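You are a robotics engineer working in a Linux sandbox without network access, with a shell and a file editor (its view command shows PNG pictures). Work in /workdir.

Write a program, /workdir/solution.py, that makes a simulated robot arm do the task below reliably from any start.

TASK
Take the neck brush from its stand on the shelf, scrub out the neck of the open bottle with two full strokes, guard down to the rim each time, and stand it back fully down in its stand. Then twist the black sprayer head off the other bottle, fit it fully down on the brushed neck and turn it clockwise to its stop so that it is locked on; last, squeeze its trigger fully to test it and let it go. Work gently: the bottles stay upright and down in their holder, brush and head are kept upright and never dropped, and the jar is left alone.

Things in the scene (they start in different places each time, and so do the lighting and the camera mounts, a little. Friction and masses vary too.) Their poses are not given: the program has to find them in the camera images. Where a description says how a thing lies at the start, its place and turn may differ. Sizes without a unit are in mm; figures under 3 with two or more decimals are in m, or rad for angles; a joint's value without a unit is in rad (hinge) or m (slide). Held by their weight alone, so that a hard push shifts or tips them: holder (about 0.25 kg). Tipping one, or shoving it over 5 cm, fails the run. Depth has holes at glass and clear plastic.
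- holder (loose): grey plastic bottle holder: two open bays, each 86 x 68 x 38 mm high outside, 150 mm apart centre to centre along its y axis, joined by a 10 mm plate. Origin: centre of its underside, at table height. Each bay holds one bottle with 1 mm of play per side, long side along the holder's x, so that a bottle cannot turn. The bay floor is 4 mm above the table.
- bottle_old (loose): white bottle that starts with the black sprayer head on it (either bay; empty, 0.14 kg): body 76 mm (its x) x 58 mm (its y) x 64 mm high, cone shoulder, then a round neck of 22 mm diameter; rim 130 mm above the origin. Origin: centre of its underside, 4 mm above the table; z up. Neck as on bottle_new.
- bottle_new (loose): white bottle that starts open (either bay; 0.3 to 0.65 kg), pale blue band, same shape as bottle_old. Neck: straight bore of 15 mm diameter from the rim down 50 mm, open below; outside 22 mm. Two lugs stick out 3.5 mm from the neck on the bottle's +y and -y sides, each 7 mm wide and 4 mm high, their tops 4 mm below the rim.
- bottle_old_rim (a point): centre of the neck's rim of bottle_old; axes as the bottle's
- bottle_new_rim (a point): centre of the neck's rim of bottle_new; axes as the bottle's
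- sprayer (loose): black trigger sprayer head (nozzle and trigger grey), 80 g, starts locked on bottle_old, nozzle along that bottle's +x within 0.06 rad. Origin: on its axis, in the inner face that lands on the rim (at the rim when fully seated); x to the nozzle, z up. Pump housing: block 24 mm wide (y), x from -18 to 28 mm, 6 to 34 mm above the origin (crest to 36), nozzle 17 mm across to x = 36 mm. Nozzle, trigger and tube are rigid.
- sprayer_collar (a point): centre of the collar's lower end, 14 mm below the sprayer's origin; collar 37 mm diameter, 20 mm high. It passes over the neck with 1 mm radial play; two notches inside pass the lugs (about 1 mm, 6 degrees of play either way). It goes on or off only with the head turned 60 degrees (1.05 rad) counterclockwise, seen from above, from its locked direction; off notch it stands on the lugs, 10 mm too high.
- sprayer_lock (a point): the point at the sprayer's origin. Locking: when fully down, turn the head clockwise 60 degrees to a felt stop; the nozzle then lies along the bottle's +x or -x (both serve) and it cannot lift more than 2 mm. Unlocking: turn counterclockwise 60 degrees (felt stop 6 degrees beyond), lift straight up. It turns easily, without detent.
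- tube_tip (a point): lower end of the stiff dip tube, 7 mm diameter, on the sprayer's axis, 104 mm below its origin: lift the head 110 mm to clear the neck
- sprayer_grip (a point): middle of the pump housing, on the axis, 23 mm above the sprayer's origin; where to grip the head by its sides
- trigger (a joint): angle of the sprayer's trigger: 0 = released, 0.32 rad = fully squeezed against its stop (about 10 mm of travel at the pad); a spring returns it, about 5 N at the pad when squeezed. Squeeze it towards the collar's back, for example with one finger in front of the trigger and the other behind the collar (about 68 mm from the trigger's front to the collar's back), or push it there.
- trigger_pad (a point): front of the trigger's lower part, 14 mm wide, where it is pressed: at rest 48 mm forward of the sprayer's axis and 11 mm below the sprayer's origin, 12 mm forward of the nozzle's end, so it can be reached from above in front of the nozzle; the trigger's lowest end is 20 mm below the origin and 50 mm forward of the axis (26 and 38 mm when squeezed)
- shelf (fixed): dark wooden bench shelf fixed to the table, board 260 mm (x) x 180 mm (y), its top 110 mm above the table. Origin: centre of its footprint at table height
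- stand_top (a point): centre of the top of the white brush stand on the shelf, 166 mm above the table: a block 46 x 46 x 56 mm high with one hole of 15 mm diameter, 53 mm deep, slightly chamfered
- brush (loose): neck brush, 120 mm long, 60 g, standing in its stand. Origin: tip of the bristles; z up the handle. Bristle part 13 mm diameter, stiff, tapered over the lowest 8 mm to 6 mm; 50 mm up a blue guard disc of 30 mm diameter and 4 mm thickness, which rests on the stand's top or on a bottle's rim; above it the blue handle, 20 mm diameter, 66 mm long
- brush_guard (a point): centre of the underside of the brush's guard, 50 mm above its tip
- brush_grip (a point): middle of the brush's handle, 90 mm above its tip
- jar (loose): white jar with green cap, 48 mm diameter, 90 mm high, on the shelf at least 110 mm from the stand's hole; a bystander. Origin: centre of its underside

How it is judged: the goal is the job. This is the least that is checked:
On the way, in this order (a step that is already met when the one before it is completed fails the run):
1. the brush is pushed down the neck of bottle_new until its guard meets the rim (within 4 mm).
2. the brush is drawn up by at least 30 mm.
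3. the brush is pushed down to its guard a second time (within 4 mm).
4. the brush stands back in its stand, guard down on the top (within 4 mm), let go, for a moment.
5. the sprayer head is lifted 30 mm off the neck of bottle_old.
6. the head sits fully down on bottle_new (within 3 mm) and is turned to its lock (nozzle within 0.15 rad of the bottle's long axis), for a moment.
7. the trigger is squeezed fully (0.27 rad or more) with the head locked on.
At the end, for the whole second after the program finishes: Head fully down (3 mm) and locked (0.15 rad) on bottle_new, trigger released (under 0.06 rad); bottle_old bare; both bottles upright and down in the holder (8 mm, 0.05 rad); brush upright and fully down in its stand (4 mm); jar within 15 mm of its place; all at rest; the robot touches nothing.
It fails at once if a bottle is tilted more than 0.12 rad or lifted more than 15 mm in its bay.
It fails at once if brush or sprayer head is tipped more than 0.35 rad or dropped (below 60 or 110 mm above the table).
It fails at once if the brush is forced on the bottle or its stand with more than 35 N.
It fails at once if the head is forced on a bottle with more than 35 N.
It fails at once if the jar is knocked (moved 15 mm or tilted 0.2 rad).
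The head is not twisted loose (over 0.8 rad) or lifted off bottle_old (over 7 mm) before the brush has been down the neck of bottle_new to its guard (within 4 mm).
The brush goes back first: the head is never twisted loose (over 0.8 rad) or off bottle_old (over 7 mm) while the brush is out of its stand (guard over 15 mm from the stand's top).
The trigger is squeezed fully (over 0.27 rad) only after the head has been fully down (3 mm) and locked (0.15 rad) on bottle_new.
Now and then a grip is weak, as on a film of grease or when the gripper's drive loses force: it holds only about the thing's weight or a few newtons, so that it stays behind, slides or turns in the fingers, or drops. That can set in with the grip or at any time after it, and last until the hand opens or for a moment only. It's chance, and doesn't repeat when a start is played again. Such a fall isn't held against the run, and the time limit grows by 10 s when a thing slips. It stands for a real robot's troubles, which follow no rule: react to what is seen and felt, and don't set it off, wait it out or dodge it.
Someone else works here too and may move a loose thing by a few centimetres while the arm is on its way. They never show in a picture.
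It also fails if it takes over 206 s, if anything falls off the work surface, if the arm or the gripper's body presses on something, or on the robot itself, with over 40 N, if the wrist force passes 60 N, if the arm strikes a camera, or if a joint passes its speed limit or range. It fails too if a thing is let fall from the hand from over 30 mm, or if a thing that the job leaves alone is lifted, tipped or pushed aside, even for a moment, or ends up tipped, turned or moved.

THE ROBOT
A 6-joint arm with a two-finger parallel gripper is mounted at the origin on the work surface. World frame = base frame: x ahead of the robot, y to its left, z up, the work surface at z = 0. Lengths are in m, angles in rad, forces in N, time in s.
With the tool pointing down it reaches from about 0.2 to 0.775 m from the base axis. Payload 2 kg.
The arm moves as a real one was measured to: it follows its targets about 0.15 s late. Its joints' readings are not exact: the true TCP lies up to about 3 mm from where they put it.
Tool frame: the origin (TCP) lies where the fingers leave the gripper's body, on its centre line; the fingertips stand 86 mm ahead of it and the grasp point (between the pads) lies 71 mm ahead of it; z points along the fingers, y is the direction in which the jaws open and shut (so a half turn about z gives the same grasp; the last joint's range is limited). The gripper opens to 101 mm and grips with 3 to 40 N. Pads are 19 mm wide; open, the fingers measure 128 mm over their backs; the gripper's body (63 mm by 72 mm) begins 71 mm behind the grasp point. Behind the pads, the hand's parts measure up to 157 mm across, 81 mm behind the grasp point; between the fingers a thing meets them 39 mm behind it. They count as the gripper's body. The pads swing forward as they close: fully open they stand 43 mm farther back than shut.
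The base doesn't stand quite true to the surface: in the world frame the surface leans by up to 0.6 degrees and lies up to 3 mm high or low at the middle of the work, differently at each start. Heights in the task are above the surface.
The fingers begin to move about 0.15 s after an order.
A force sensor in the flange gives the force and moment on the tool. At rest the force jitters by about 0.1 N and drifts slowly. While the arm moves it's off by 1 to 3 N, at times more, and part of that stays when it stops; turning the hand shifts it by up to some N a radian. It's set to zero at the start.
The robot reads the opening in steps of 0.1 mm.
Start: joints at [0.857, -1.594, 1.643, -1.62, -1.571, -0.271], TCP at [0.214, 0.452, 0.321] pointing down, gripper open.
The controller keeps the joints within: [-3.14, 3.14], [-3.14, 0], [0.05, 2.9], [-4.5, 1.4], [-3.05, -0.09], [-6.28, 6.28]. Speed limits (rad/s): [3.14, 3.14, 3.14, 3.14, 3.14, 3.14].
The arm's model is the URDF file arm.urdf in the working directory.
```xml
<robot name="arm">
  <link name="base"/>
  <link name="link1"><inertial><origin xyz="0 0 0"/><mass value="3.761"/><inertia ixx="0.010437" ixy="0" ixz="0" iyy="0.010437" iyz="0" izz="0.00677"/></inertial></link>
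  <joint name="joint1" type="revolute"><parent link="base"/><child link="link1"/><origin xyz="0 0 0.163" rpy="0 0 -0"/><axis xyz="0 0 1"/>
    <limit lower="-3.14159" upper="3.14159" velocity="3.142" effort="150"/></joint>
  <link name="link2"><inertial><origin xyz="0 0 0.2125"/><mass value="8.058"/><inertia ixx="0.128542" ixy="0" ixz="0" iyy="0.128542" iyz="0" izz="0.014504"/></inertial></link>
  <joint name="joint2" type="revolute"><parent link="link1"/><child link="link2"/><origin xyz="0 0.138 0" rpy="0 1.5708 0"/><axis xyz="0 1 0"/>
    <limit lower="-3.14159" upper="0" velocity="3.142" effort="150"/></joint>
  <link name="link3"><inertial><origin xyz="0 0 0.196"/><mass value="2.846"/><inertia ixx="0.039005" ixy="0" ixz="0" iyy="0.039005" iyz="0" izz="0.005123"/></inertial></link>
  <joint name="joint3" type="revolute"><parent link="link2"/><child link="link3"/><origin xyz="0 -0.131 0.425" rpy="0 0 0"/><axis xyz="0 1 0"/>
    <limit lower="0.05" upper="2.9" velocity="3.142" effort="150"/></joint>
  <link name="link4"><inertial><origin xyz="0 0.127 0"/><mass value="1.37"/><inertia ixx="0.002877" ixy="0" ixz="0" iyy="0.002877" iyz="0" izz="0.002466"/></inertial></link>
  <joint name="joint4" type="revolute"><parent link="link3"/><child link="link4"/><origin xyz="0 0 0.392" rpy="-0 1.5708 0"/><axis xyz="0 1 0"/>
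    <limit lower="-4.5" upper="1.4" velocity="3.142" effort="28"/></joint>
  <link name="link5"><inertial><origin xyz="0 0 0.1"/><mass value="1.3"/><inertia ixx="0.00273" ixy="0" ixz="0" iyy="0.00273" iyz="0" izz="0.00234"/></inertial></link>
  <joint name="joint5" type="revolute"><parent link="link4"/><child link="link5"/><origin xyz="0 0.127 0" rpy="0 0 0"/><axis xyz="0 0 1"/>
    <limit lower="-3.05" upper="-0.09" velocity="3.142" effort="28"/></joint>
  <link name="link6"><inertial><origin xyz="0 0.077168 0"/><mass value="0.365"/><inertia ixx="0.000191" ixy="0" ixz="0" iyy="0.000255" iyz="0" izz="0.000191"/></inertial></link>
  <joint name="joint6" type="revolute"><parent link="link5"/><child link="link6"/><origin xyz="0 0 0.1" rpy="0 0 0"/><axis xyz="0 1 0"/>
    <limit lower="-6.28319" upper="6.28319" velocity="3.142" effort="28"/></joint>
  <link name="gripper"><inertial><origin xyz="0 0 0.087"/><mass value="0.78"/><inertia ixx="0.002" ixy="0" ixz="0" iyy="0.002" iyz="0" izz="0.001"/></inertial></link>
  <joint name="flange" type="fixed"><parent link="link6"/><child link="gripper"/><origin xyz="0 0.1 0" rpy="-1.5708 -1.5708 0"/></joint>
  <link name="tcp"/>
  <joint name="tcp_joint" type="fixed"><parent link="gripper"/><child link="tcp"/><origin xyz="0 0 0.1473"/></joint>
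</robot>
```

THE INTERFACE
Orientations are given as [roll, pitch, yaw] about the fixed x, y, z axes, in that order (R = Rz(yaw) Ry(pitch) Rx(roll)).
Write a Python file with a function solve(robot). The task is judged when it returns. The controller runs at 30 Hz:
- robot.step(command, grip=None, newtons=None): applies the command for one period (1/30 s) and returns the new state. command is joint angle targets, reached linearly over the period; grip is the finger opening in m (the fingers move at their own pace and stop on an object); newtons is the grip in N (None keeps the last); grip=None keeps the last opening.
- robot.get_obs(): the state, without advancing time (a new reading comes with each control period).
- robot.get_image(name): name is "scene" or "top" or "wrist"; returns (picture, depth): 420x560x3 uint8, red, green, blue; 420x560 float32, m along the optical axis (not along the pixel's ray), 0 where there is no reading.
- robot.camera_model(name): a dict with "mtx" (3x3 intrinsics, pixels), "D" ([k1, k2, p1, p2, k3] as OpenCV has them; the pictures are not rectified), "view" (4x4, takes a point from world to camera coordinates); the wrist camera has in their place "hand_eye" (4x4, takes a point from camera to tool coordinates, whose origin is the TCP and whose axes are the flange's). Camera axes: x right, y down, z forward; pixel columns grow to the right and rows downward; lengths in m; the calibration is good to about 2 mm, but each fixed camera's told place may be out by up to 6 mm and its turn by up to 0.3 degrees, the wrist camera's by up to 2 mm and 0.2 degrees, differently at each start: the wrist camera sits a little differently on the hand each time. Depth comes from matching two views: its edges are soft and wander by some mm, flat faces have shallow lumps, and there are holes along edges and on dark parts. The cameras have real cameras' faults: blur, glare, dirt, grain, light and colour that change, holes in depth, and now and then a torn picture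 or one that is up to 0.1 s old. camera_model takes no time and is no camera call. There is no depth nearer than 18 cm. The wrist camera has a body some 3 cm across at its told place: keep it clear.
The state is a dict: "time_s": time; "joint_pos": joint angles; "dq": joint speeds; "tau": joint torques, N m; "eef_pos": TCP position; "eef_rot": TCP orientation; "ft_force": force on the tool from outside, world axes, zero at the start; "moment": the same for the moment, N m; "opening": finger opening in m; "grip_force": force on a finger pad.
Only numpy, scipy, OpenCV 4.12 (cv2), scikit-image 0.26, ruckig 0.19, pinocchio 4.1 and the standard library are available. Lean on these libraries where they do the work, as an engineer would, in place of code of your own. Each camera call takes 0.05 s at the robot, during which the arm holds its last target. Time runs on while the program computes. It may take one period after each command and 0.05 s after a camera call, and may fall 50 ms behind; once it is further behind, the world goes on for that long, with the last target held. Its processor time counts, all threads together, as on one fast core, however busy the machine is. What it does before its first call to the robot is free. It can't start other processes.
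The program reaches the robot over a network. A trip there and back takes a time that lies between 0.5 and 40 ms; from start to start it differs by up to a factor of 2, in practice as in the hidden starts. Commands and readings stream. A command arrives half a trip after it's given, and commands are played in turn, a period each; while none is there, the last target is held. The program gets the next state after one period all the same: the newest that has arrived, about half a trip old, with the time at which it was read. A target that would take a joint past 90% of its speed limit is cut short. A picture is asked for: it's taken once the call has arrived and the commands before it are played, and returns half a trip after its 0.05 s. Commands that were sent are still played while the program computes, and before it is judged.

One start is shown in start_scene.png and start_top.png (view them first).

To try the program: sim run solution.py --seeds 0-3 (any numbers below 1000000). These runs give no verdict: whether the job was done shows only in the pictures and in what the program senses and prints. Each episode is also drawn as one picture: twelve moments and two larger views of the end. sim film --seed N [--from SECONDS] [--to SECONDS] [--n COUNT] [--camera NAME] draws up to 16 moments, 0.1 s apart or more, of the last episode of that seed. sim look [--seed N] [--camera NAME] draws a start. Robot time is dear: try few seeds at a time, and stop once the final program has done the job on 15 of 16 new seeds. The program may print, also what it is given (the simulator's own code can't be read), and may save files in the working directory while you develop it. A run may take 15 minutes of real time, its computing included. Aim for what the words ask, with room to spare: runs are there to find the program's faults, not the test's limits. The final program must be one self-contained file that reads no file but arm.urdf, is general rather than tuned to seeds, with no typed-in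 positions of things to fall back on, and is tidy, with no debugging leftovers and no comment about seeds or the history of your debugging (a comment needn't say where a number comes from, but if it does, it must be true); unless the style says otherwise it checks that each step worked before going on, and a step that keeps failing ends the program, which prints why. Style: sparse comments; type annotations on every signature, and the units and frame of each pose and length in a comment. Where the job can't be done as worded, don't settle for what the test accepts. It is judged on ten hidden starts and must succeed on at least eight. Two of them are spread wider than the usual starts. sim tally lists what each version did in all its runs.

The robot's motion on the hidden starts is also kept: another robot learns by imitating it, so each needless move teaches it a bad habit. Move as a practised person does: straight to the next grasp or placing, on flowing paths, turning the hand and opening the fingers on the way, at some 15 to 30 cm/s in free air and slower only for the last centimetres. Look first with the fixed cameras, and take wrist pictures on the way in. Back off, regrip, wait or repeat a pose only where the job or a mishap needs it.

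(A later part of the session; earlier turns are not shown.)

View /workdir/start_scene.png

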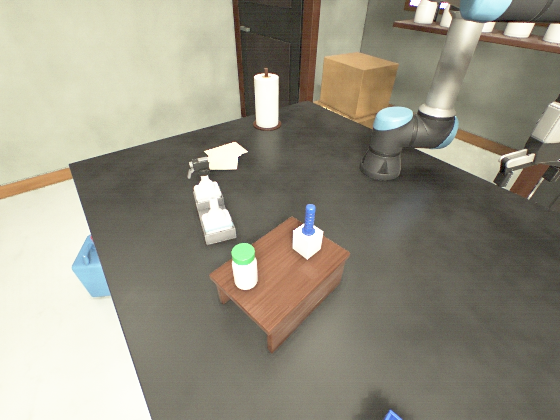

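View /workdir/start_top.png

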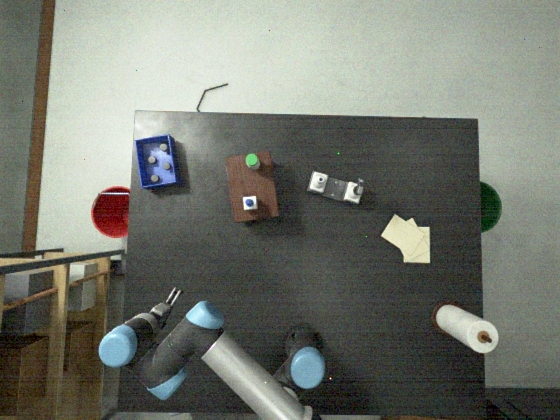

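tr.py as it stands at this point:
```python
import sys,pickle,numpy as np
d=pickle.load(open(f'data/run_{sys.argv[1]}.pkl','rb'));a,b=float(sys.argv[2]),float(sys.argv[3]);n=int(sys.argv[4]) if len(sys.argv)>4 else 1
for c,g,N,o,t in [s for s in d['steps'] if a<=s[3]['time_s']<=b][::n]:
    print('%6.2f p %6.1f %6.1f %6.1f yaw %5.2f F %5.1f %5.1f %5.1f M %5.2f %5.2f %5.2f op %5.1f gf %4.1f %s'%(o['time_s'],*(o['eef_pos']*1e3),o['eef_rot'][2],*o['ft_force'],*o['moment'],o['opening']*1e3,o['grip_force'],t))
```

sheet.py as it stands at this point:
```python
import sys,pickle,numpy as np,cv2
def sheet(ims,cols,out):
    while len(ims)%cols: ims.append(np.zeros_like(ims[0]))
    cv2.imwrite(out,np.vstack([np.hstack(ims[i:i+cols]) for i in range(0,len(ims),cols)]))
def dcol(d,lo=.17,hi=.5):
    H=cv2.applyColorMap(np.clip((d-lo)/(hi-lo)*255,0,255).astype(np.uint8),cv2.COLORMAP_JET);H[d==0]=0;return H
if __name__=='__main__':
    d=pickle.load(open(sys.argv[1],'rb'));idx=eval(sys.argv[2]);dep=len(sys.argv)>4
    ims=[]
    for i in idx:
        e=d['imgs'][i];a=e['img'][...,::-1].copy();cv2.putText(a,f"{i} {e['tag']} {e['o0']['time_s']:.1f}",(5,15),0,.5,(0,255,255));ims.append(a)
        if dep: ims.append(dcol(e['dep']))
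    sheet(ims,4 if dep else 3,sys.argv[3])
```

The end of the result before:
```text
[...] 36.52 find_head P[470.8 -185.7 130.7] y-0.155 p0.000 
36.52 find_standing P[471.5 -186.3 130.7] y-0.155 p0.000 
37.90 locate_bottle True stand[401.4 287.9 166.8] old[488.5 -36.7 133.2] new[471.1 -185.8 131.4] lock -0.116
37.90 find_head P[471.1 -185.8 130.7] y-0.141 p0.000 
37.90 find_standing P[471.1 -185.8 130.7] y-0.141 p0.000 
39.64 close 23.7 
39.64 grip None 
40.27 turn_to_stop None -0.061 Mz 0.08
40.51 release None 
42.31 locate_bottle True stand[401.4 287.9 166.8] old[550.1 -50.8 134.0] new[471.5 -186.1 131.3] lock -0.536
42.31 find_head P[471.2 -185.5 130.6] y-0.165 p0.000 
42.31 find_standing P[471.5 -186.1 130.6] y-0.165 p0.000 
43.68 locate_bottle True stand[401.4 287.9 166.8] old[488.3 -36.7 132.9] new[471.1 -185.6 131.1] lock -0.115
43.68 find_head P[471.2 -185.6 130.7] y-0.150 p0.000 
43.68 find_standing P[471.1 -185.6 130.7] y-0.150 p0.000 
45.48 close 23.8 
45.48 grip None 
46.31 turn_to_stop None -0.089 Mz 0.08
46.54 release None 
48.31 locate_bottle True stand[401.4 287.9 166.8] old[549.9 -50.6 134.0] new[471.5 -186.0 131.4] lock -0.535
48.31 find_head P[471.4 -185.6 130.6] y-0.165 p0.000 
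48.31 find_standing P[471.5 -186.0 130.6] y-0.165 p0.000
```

```bash
cd /workdir; cp data/run_4940.pkl data/weak_b.pkl;cp data/run_2500.pkl data/weak_c.pkl; python3 tr.py 4940 20.6 22.6 1; python3 tr.py 4940 22.6 31 12;  python3 tr.py 2500 22 23.6 2; python3 tr.py 0269 3.3 4.6 2; python3 sheet.py data/run_4940.pkl "[10,11,12,13,14,15]" v.png d; sim film --seed 2 --from 20.6 --to 22.4 --n 16 --camera scene
```

View /workdir/v.png

```text
 20.61 p  543.2   34.7  232.8 yaw -2.32 F  -2.2   2.3  -1.0 M  0.00 -0.04 -0.00 op  23.5 gf 11.9 lift
 20.64 p  543.2   34.7  234.0 yaw -2.32 F  -2.5   2.0  -1.2 M  0.01 -0.04  0.02 op  23.5 gf 11.9 lift
 20.74 p  543.3   34.7  237.5 yaw -2.32 F  -2.8   1.9  -0.6 M  0.02 -0.05  0.01 op  23.5 gf 11.9 lift
 20.77 p  543.3   34.7  238.3 yaw -2.32 F  -2.6   2.1  -1.1 M  0.01 -0.05  0.00 op  23.5 gf 11.9 lift
 20.81 p  543.3   34.7  239.0 yaw -2.32 F  -2.9   1.7  -1.5 M  0.01 -0.04  0.01 op  23.5 gf 11.9 lift
 20.84 p  543.2   34.7  239.8 yaw -2.32 F  -2.7   1.4  -1.5 M  0.03 -0.06  0.03 op  23.5 gf 11.9 lift
 20.88 p  543.2   34.7  240.6 yaw -2.32 F  -2.5   1.6  -1.5 M  0.01 -0.05  0.02 op  23.5 gf 11.9 lift
 20.91 p  543.2   34.7  241.7 yaw -2.32 F  -2.9   1.6  -1.2 M  0.01 -0.03  0.01 op  23.5 gf 11.9 lift
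 20.94 p  543.2   34.7  243.2 yaw -2.32 F  -2.8   1.4  -1.9 M  0.00 -0.04 -0.01 op  23.5 gf 11.9 lift
 20.98 p  543.2   34.7  245.0 yaw -2.32 F  -1.9   1.7  -1.7 M -0.01 -0.05  0.01 op  23.5 gf 11.9 lift
 21.01 p  543.2   34.7  247.5 yaw -2.32 F  -1.8   2.3  -1.4 M -0.01 -0.04  0.01 op  23.5 gf 11.9 lift
 21.04 p  543.1   34.7  250.6 yaw -2.32 F  -2.7   3.0  -1.3 M  0.01 -0.05  0.01 op  23.5 gf 11.8 lift
 21.07 p  543.2   34.7  254.5 yaw -2.32 F  -1.9   2.4  -1.6 M  0.01 -0.04  0.00 op  23.5 gf 11.8 lift
 21.11 p  543.2   34.7  259.1 yaw -2.32 F  -2.9   2.2  -1.3 M -0.01 -0.04  0.01 op  23.5 gf 11.8 lift
 21.14 p  543.3   34.7  264.3 yaw -2.32 F  -3.1   1.2  -2.0 M  0.01 -0.04  0.02 op  23.5 gf 11.7 lift
 21.18 p  543.3   34.7  270.0 yaw -2.32 F  -3.2   2.1  -1.5 M  0.01 -0.06  0.02 op  23.5 gf 11.7 lift
 21.21 p  543.4   34.7  276.1 yaw -2.32 F  -3.2   2.4  -0.9 M  0.02 -0.03  0.02 op  23.5 gf 11.7 lift
 21.24 p  543.4   34.7  282.4 yaw -2.32 F  -3.3   3.4  -1.9 M  0.02 -0.05  0.01 op  23.5 gf 11.7 lift
 21.27 p  543.5   34.7  288.8 yaw -2.32 F  -3.1   3.5  -1.6 M -0.01 -0.04  0.01 op  23.5 gf 11.7 lift
 21.31 p  543.5   34.6  295.3 yaw -2.32 F  -2.8   3.3  -1.3 M -0.02 -0.03  0.02 op  23.5 gf 11.7 lift
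 21.34 p  543.5   34.6  301.9 yaw -2.32 F  -2.7   1.9  -1.0 M  0.01 -0.04 -0.01 op  23.5 gf 11.7 lift
 21.38 p  543.5   34.7  308.5 yaw -2.32 F  -2.8   2.6  -1.2 M -0.01 -0.03  0.01 op  23.5 gf 11.7 lift
 21.41 p  543.6   34.6  315.2 yaw -2.32 F  -2.4   1.3  -1.7 M -0.01 -0.02  0.01 op  23.5 gf 11.7 lift
 21.57 p  543.6   34.7  340.2 yaw -2.32 F  -3.4   1.2  -0.6 M -0.02 -0.04  0.02 op  23.5 gf 11.7 put_down
 21.61 p  543.5   34.7  341.9 yaw -2.32 F  -3.0   1.5  -1.6 M -0.00 -0.02  0.01 op  23.5 gf 11.7 put_down
 21.64 p  543.3   34.7  343.7 yaw -2.32 F  -2.9   1.7  -2.2 M  0.01 -0.03  0.02 op  23.5 gf 11.6 put_down
 21.68 p  543.2   34.7  346.2 yaw -2.32 F  -3.0   1.4  -1.5 M -0.01 -0.02  0.02 op  23.5 gf 11.4 put_down
 21.71 p  543.2   34.7  349.2 yaw -2.32 F  -3.0   1.5  -0.9 M  0.01 -0.04  0.01 op  23.5 gf 11.2 put_down
 21.74 p  543.3   34.7  352.3 yaw -2.32 F  -2.7   1.8  -0.7 M  0.01 -0.04 -0.01 op  23.5 gf 11.2 put_down
 21.77 p  543.3   34.7  355.2 yaw -2.32 F  -2.8   1.2  -0.6 M -0.00 -0.02  0.01 op  23.5 gf 11.2 put_down
 21.81 p  543.4   34.7  357.7 yaw -2.32 F  -2.5   1.2  -1.2 M -0.02 -0.03  0.01 op  23.5 gf 11.2 put_down
 21.84 p  543.4   34.7  359.5 yaw -2.32 F  -1.9   0.8  -0.9 M -0.03 -0.02  0.02 op  23.5 gf 11.2 put_down
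 21.88 p  543.4   34.7  360.6 yaw -2.32 F  -1.9   0.6   0.1 M -0.00 -0.04  0.01 op  23.5 gf 11.2 put_down
 21.91 p  543.4   34.7  360.9 yaw -2.32 F  -2.5   1.2  -0.9 M  0.01 -0.03  0.02 op  23.5 gf 11.2 put_down
 21.94 p  543.4   34.7  360.4 yaw -2.32 F  -2.4   0.8  -0.2 M -0.01 -0.02  0.03 op  23.5 gf 11.2 put_down
 21.98 p  543.3   34.7  359.2 yaw -2.32 F  -2.3   0.8  -0.2 M -0.00 -0.03  0.02 op  23.5 gf 11.2 put_down
 22.01 p  543.3   34.7  357.6 yaw -2.32 F  -1.9   1.0  -0.1 M -0.00 -0.02  0.02 op  23.5 gf 11.2 put_down
 22.04 p  543.3   34.7  355.6 yaw -2.32 F  -2.7   1.4  -0.6 M -0.00 -0.04  0.02 op  23.5 gf 11.2 put_down
 22.07 p  543.3   34.7  353.4 yaw -2.32 F  -1.7   1.3  -0.4 M -0.02 -0.01  0.00 op  23.5 gf 11.2 put_down
 22.11 p  543.3   34.7  351.2 yaw -2.32 F  -2.5   1.6  -0.3 M -0.01 -0.03  0.01 op  23.5 gf 11.2 put_down
 22.14 p  543.2   34.7  349.4 yaw -2.32 F  -3.0   1.8  -0.2 M  0.01 -0.02  0.01 op  23.5 gf 11.2 put_down
 22.18 p  543.2   34.7  347.8 yaw -2.32 F  -2.3   1.8  -0.1 M -0.00 -0.01 -0.01 op  23.5 gf 11.2 put_down
 22.21 p  543.2   34.7  346.7 yaw -2.32 F  -2.4   2.0  -0.4 M  0.01 -0.02  0.02 op  23.5 gf 11.2 put_down
 22.24 p  543.2   34.7  346.0 yaw -2.32 F  -2.0   1.4  -0.9 M  0.00 -0.02  0.01 op  23.5 gf 11.2 put_down
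 22.27 p  543.2   34.7  345.5 yaw -2.32 F  -2.7   1.5   0.1 M -0.00 -0.01  0.01 op  23.5 gf 11.2 put_down
 22.31 p  543.2   34.7  345.2 yaw -2.32 F  -2.3   1.9  -0.4 M  0.00 -0.02  0.03 op  23.5 gf 11.2 put_down
 22.41 p  543.2   34.7  344.8 yaw -2.32 F  -2.5   1.1  -0.3 M  0.00 -0.02  0.02 op  23.5 gf 11.2 put_down
 22.44 p  543.2   34.7  344.7 yaw -2.32 F  -2.6   0.9  -0.6 M  0.00 -0.03  0.03 op  23.5 gf 11.2 put_down
 22.48 p  543.2   34.7  344.7 yaw -2.32 F  -2.6   1.4  -0.2 M  0.01 -0.02  0.02 op  23.5 gf 11.2 put_down
 22.51 p  543.2   34.7  344.6 yaw -2.32 F  -2.7   1.4  -0.1 M  0.01 -0.02  0.00 op  23.5 gf 11.2 put_down
 22.54 p  543.2   34.7  344.5 yaw -2.32 F  -2.6   0.9  -0.3 M  0.01 -0.02  0.02 op  23.5 gf 11.2 put_down
 22.57 p  543.3   34.7  344.3 yaw -2.32 F  -2.5   1.1  -0.5 M -0.00 -0.01  0.03 op  23.5 gf 11.2 put_down
 22.61 p  543.2   34.7  344.1 yaw -2.32 F  -2.8   1.1  -0.4 M -0.00 -0.01  0.03 op  23.5 gf 11.2 put_down
 23.01 p  543.2   34.7  340.2 yaw -2.32 F  -2.9   1.8  -0.3 M  0.01 -0.02 -0.00 op  23.5 gf 11.2 put_down
 23.41 p  543.2   34.7  336.2 yaw -2.32 F  -2.6   2.0  -0.4 M -0.00 -0.02  0.01 op  23.5 gf 11.2 put_down
 23.81 p  543.2   34.7  332.2 yaw -2.32 F  -3.3   1.2   0.2 M  0.01 -0.03  0.01 op  23.5 gf 11.2 put_down
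 24.21 p  543.2   34.7  328.2 yaw -2.32 F  -2.3   1.7  -0.1 M  0.02 -0.02  0.01 op  23.5 gf 11.2 put_down
 24.61 p  543.2   34.7  324.2 yaw -2.32 F  -2.4   1.4  -0.5 M  0.02 -0.01  0.00 op  23.5 gf 11.2 put_down
 25.01 p  543.2   34.7  320.2 yaw -2.32 F  -2.5   1.8   0.1 M  0.00 -0.01  0.03 op  23.5 gf 11.2 put_down
 25.41 p  543.2   34.7  316.2 yaw -2.32 F  -3.0   1.9  -0.7 M  0.01 -0.04  0.00 op  23.5 gf 11.2 put_down
 25.81 p  543.2   34.7  312.2 yaw -2.32 F  -2.6   1.8  -0.4 M  0.00 -0.01  0.01 op  23.5 gf 11.2 put_down
 26.21 p  543.2   34.7  308.2 yaw -2.32 F  -2.4   1.4  -0.0 M  0.01 -0.03 -0.01 op  23.5 gf 11.2 put_down
 26.61 p  543.2   34.7  304.2 yaw -2.32 F  -2.5   1.4  -0.6 M  0.02 -0.04  0.02 op  23.5 gf 11.2 put_down
 27.01 p  543.2   34.7  300.2 yaw -2.32 F  -2.8   1.8  -0.6 M  0.01 -0.01  0.03 op  23.5 gf 11.2 put_down
 27.41 p  543.2   34.7  296.2 yaw -2.32 F  -2.9   1.5  -0.2 M -0.00 -0.03  0.02 op  23.5 gf 11.2 put_down
 27.81 p  543.2   34.7  292.2 yaw -2.32 F  -2.4   1.1  -0.4 M  0.00 -0.02  0.02 op  23.5 gf 11.2 put_down
 28.21 p  543.2   34.7  288.2 yaw -2.32 F  -2.4   1.5  -0.2 M -0.01 -0.00  0.01 op  23.5 gf 11.2 put_down
 28.61 p  543.2   34.7  284.2 yaw -2.32 F  -2.2   1.8  -0.6 M -0.01 -0.01  0.03 op  23.5 gf 11.2 put_down
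 29.01 p  543.2   34.7  280.2 yaw -2.32 F  -2.3   1.7  -0.4 M -0.01 -0.02  0.02 op  23.5 gf 11.2 put_down
 29.41 p  543.2   34.7  276.2 yaw -2.32 F  -2.8   1.5  -0.4 M  0.01 -0.02  0.01 op  23.5 gf 11.2 put_down
 29.81 p  543.2   34.7  272.2 yaw -2.32 F  -2.8   1.5  -0.3 M -0.01 -0.02  0.02 op  23.5 gf 11.2 put_down
 30.21 p  543.4   34.7  268.6 yaw -2.32 F  -3.1   2.7   6.6 M  0.21  0.25 -0.00 op  23.2 gf 17.3 put_down
 30.61 p  543.3   34.7  268.5 yaw -2.32 F  -2.6   1.9   0.3 M  0.02 -0.03  0.01 op  49.8 gf  0.0 close
 22.02 p  540.0   -3.4  307.8 yaw -2.03 F  -2.0  -2.0  -2.5 M -0.02  0.01  0.01 op  23.5 gf 14.6 lift
 22.17 p  540.1   -3.4  334.5 yaw -2.03 F  -2.2  -2.6  -0.8 M  0.01  0.07 -0.01 op  23.5 gf 15.4 carry
 22.23 p  540.0   -3.4  341.6 yaw -2.03 F  -2.0  -2.1  -1.3 M -0.00  0.01  0.00 op  23.8 gf  6.4 carry
 22.30 p  539.8   -3.6  348.1 yaw -2.03 F  -2.7  -1.7  -1.2 M  0.02  0.02  0.01 op  23.2 gf 20.5 carry
 22.37 p  539.9   -4.6  354.6 yaw -2.03 F  -2.3  -0.8  -1.1 M  0.08  0.01  0.01 op  23.2 gf 20.5 carry
 22.43 p  540.1   -7.5  359.2 yaw -2.03 F  -2.4  -1.3  -0.5 M  0.13  0.03  0.00 op  23.2 gf 20.5 carry
 22.50 p  540.5  -13.0  361.4 yaw -2.03 F  -2.0  -1.2  -0.5 M  0.13  0.03  0.00 op  23.2 gf 20.5 carry
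 22.57 p  541.0  -21.3  362.1 yaw -2.03 F  -2.2  -0.7  -0.4 M  0.14  0.04  0.00 op  23.2 gf 20.5 carry
 22.63 p  541.8  -32.6  362.2 yaw -2.03 F  -1.6  -0.7  -0.1 M  0.12  0.02 -0.02 op  23.2 gf 20.5 carry
 22.70 p  542.7  -46.8  362.2 yaw -2.03 F  -2.1  -1.0  -0.1 M  0.08  0.01 -0.00 op  23.2 gf 20.5 carry
 22.77 p  543.8  -63.0  362.2 yaw -2.03 F  -1.2  -0.1  -2.0 M  0.04  0.01 -0.01 op  23.2 gf 20.5 carry
 22.83 p  545.0  -80.1  362.3 yaw -2.03 F  -1.7  -2.4  -1.7 M -0.02  0.02 -0.01 op  23.2 gf 20.5 carry
 22.90 p  546.1  -97.1  362.2 yaw -2.03 F  -2.7  -1.2  -1.3 M -0.06  0.01 -0.01 op  23.2 gf 20.5 carry
 22.97 p  547.0 -112.7  362.2 yaw -2.03 F  -1.4  -2.3  -0.5 M -0.11 -0.00  0.00 op  23.2 gf 20.5 carry
 23.03 p  547.8 -126.0  362.1 yaw -2.03 F  -0.8  -2.7  -0.8 M -0.15 -0.00 -0.01 op  23.2 gf 20.5 carry
 23.10 p  548.4 -136.6  362.1 yaw -2.03 F  -2.9  -1.7  -1.5 M -0.15 -0.01 -0.02 op  23.2 gf 20.5 carry
 23.17 p  548.7 -144.0  362.2 yaw -2.03 F  -1.7  -2.7  -1.2 M -0.14  0.01 -0.01 op  23.2 gf 20.5 carry
 23.23 p  549.0 -148.6  362.1 yaw -2.03 F  -1.3  -1.6  -0.9 M -0.12  0.00 -0.02 op  23.2 gf 20.5 carry
 23.30 p  549.1 -150.9  362.1 yaw -2.03 F  -0.8  -2.1  -1.7 M -0.08  0.01 -0.01 op  23.2 gf 20.5 carry
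 23.37 p  549.1 -151.8  362.1 yaw -2.03 F  -1.4  -2.2  -0.9 M -0.05  0.01  0.00 op  23.2 gf 20.5 carry
 23.57 p  549.2 -152.4  362.2 yaw -2.03 F  -1.5  -1.6  -1.3 M -0.00 -0.02  0.00 op  23.2 gf 20.5 carry
  3.32 p  457.0  458.7  278.4 yaw  2.88 F   5.1  -1.1   1.0 M -0.10 -0.16 -0.02 op  19.4 gf 12.9 close
  3.38 p  456.9  458.7  278.4 yaw  2.88 F   5.5   0.1   2.2 M  0.01 -0.20 -0.02 op  19.4 gf 13.1 close
  3.45 p  457.0  458.7  278.5 yaw  2.88 F   5.7  -0.5   2.0 M  0.00 -0.22 -0.03 op  19.4 gf 13.1 lift
  3.52 p  456.9  458.7  278.5 yaw  2.88 F   5.3  -0.3   0.0 M -0.01 -0.18 -0.01 op  19.7 gf  6.0 lift
  3.58 p  456.9  458.6  279.0 yaw  2.88 F   5.6  -0.1   0.1 M -0.01 -0.17 -0.02 op  19.7 gf  5.0 put_down
  3.65 p  456.8  458.6  281.3 yaw  2.88 F   5.3   0.3  -2.2 M -0.00 -0.18 -0.01 op  19.7 gf  5.0 put_down
  3.72 p  456.8  458.6  286.1 yaw  2.88 F   5.6  -0.2  -0.7 M -0.03 -0.15 -0.04 op  19.7 gf  4.9 put_down
  3.78 p  456.9  458.7  292.9 yaw  2.88 F   5.4   0.1  -1.0 M -0.02 -0.15 -0.03 op  19.7 gf  4.9 put_down
  3.85 p  457.0  458.7  300.5 yaw  2.88 F   5.0  -0.3  -0.2 M -0.03 -0.14 -0.03 op  19.7 gf  4.0 put_down
  3.92 p  457.0  458.8  307.2 yaw  2.88 F   4.6   0.0  -0.6 M -0.01 -0.14 -0.03 op  19.7 gf  4.5 put_down
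  3.98 p  457.0  458.8  311.6 yaw  2.88 F   5.2  -0.7   0.2 M -0.02 -0.18 -0.01 op  19.5 gf  4.4 put_down
  4.05 p  457.0  458.8  313.0 yaw  2.88 F   5.5  -0.6   0.4 M -0.01 -0.14 -0.03 op  19.5 gf  4.5 put_down
  4.12 p  457.0  458.8  311.1 yaw  2.88 F   5.3  -0.2   0.7 M  0.00 -0.17 -0.02 op  19.5 gf  4.9 put_down
  4.18 p  457.0  458.8  306.4 yaw  2.88 F   5.0  -1.4   1.6 M -0.01 -0.16 -0.01 op  19.5 gf  6.1 put_down
  4.25 p  457.0  458.7  299.9 yaw  2.88 F   5.3  -0.5   0.1 M  0.00 -0.16 -0.03 op  19.7 gf  5.1 put_down
  4.32 p  456.9  458.7  293.3 yaw  2.88 F   5.5  -0.6  -0.6 M  0.04 -0.20 -0.03 op  19.7 gf  5.0 put_down
  4.38 p  456.9  458.7  288.2 yaw  2.88 F   5.0   0.1  -0.1 M  0.09 -0.21 -0.03 op  19.7 gf  4.9 put_down
  4.45 p  456.9  458.7  285.3 yaw  2.88 F   5.2  -0.1   0.5 M  0.08 -0.19 -0.01 op  19.7 gf  4.9 put_down
  4.52 p  456.9  458.7  284.1 yaw  2.88 F   5.1   0.1   0.6 M  0.07 -0.19 -0.02 op  19.7 gf  4.9 put_down
picture: /workdir/pics/part_2_2.png
```

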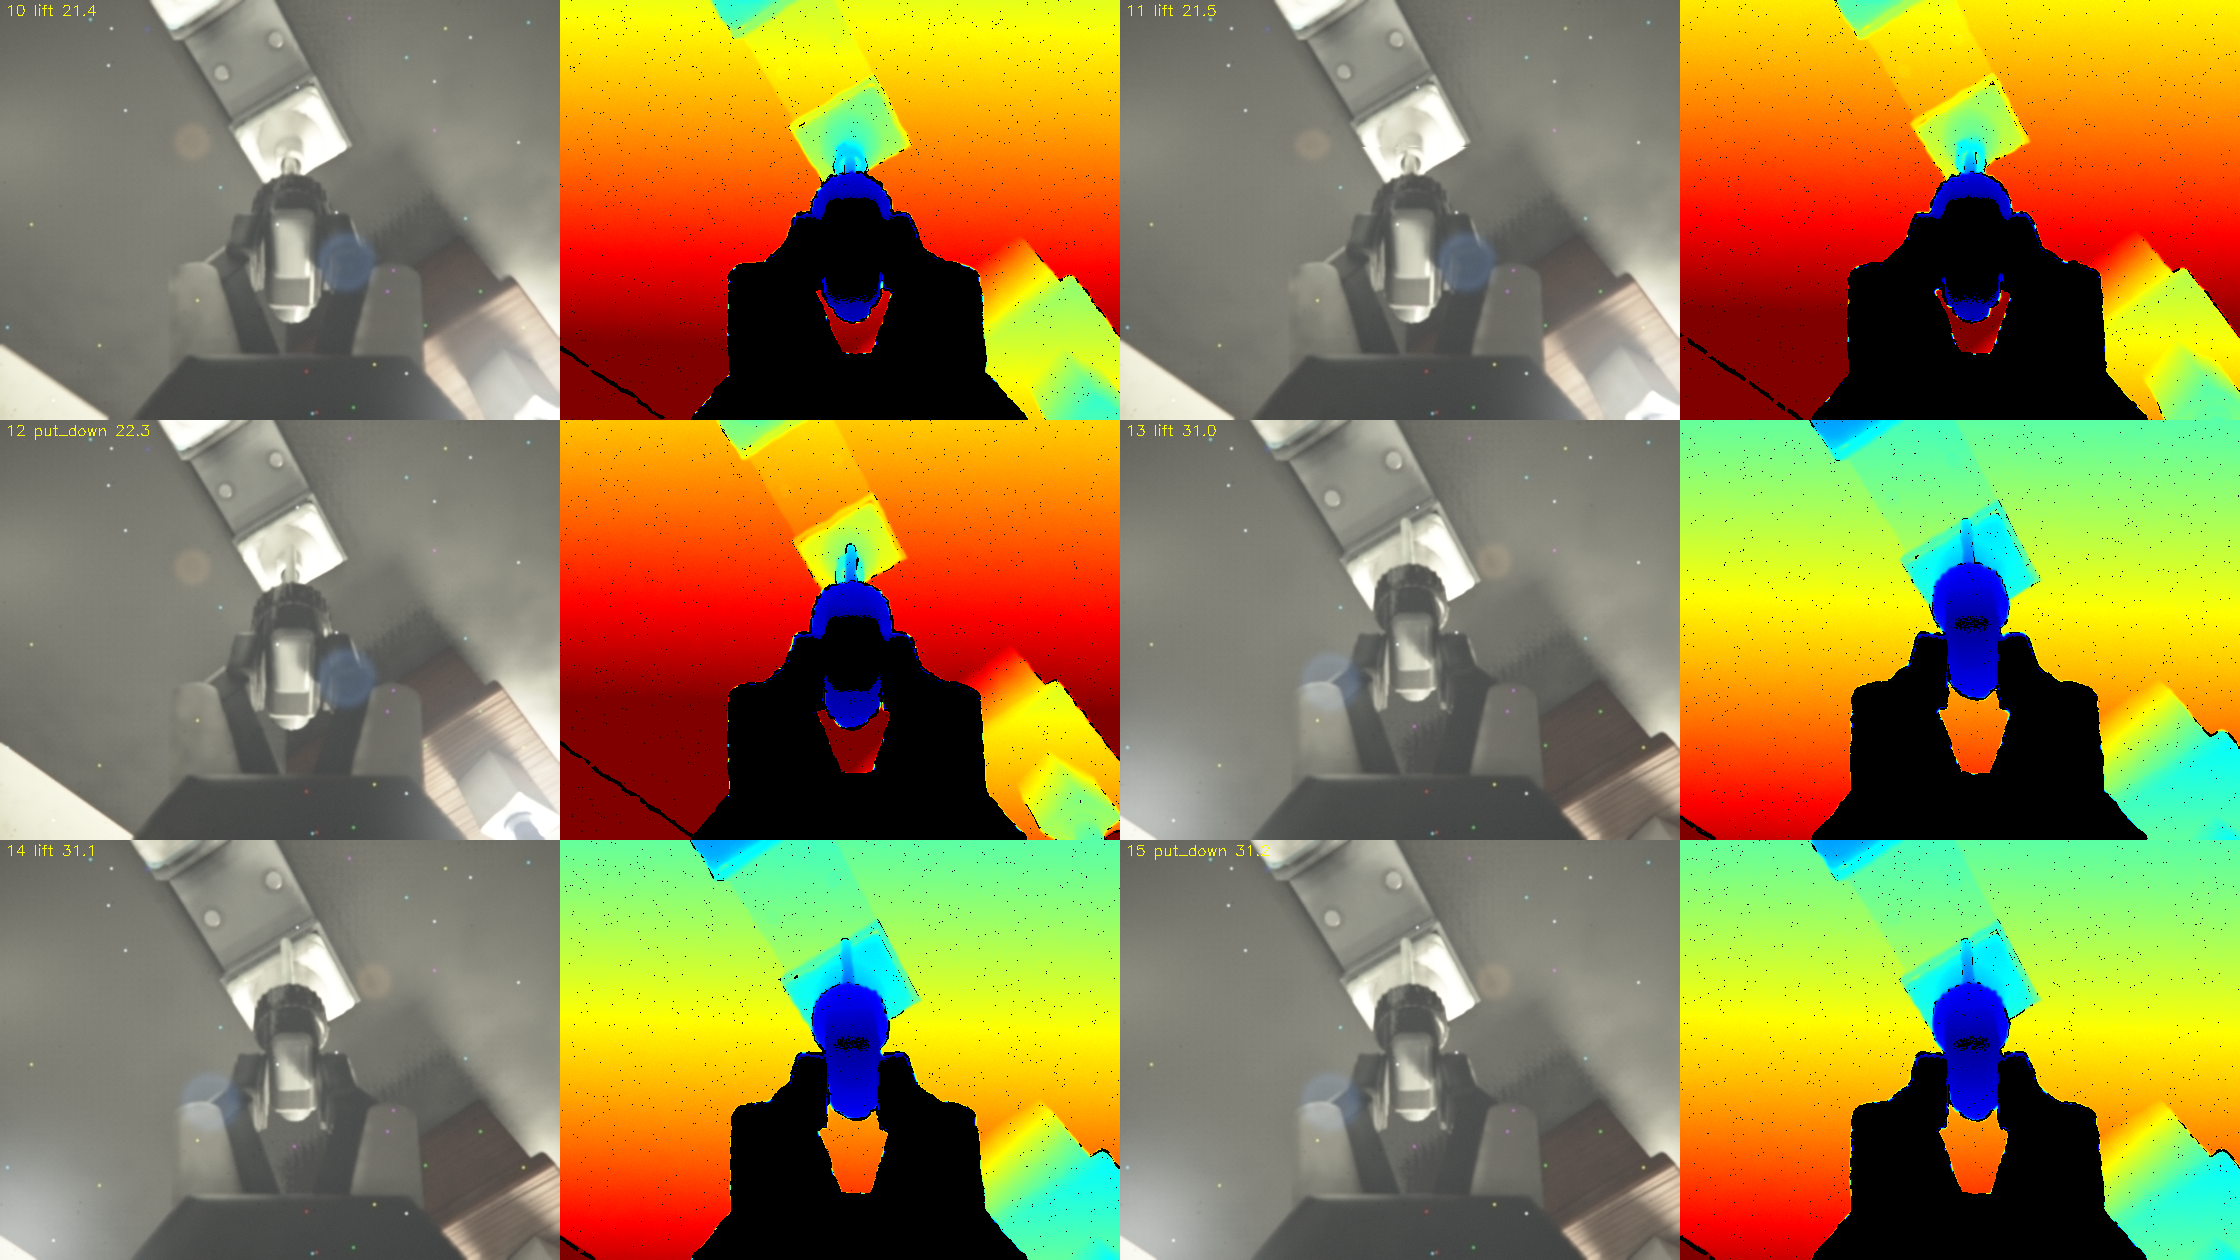

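```bash
cd /workdir; cat > gf.py <<'E'
import pickle,sys,numpy as np
for f in sys.argv[1:]:
    d=pickle.load(open(f,'rb'));out=[];last=None
    for c,g,N,o,t in d['steps']:
        v=o['grip_force']
        if last is None or abs(v-last)>max(.9,.06*last): out.append('%.2f:%.1f(%s)'%(o['time_s'],v,t[:4]));last=v
    print(f,' '.join(out),'\n')
E
python3 gf.py data/run_4940.pkl data/run_2500.pkl data/run_0269.pkl data/run_5411.pkl data/p0.pkl data/p1.pkl | cut -c1-900
```

```text
data/run_4940.pkl 0.26:0.0() 3.62:13.3(clos) 8.68:14.2(lift) 8.82:13.2(lift) 10.35:14.1(lift) 10.48:13.2(lift) 15.38:0.0(rele) 19.04:15.9(clos) 19.81:14.1() 19.84:12.9() 20.57:11.9(lift) 29.88:16.4(put_) 30.24:17.5(rele) 30.41:0.0(rele) 30.88:11.8(clos) 30.91:13.9(clos) 31.44:14.8(put_) 31.51:15.9(put_) 31.57:17.0(rele) 31.64:15.8(rele) 31.71:0.0(rele) 32.17:13.3(clos) 32.77:14.5(put_) 32.87:15.6(rele) 32.97:14.6(rele) 33.00:0.0(rele) 33.47:13.9(clos) 34.07:15.2(put_) 34.27:0.0(rele) 34.73:15.4(clos) 35.57:0.0(rele) 36.03:16.2(clos) 36.07:15.2(clos) 

data/run_2500.pkl 0.27:0.0() 3.65:13.1(clos) 15.85:0.0(rele) 19.61:15.7(clos) 21.01:14.7(lift) 22.20:8.4(carr) 22.23:6.4(carr) 22.27:20.5(carr) 27.36:21.8(turn) 29.62:0.0(rele) 34.49:15.3(clos) 35.12:14.3(turn) 35.42:0.0(rele) 40.33:14.9(clos) 40.93:14.0(turn) 41.27:0.0(rele) 46.18:15.0(clos) 46.82:14.0(turn) 47.12:0.0(rele) 

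data/run_0269.pkl 0.21:0.0() 3.32:12.9(clos) 3.48:8.9(lift) 3.52:6.0(lift) 3.58:5.0(put_) 3.85:4.0(put_) 4.12:4.9(put_) 4.18:6.1(put_) 4.25:5.1(put_) 4.82:0.0(rele) 5.58:12.4(clos) 17.95:13.3(rele) 18.08:0.0(rele) 23.10:13.7(clos) 29.98:14.6(turn) 32.27:0.0(rele) 35.49:1.9(pinc) 35.52:3.1(clos) 35.56:5.8(clos) 35.59:7.4(clos) 35.69:11.8(clos) 36.02:2.6(pinc) 36.06:0.6(pinc) 

data/run_5411.pkl 0.22:0.0() 3.47:13.2(clos) 8.94:12.3(lift) 10.38:13.4(lift) 10.52:12.4(lift) 15.54:13.3(rele) 15.71:0.0(rele) 19.62:16.1(clos) 21.06:15.1(lift) 26.63:16.3(turn) 26.80:15.2(turn) 28.87:0.0(rele) 33.79:16.5(clos) 34.33:15.5(turn) 34.69:0.0(rele) 39.58:15.1(clos) 40.11:14.1(turn) 40.48:0.0(rele) 45.41:14.8(clos) 45.58:19.1(turn) 46.51:0.0(rele) 

data/p0.pkl 0.30:0.0(surv) 3.47:12.2(clos) 15.87:0.0(rele) 20.37:16.6(clos) 31.01:0.0(rele) 34.22:0.9(sque) 34.25:5.3(sque) 34.28:8.0(sque) 34.32:9.7(sque) 34.68:3.0(sque) 34.72:0.8(sque) 

data/p1.pkl 0.21:0.0(surv) 3.67:12.3(clos) 16.18:0.0(rele) 19.82:16.5(clos) 30.47:0.0(rele) 33.67:1.1(sque) 33.70:5.0(sque) 33.73:7.6(sque) 34.13:2.7(sque) 34.17:0.8(sque)
```

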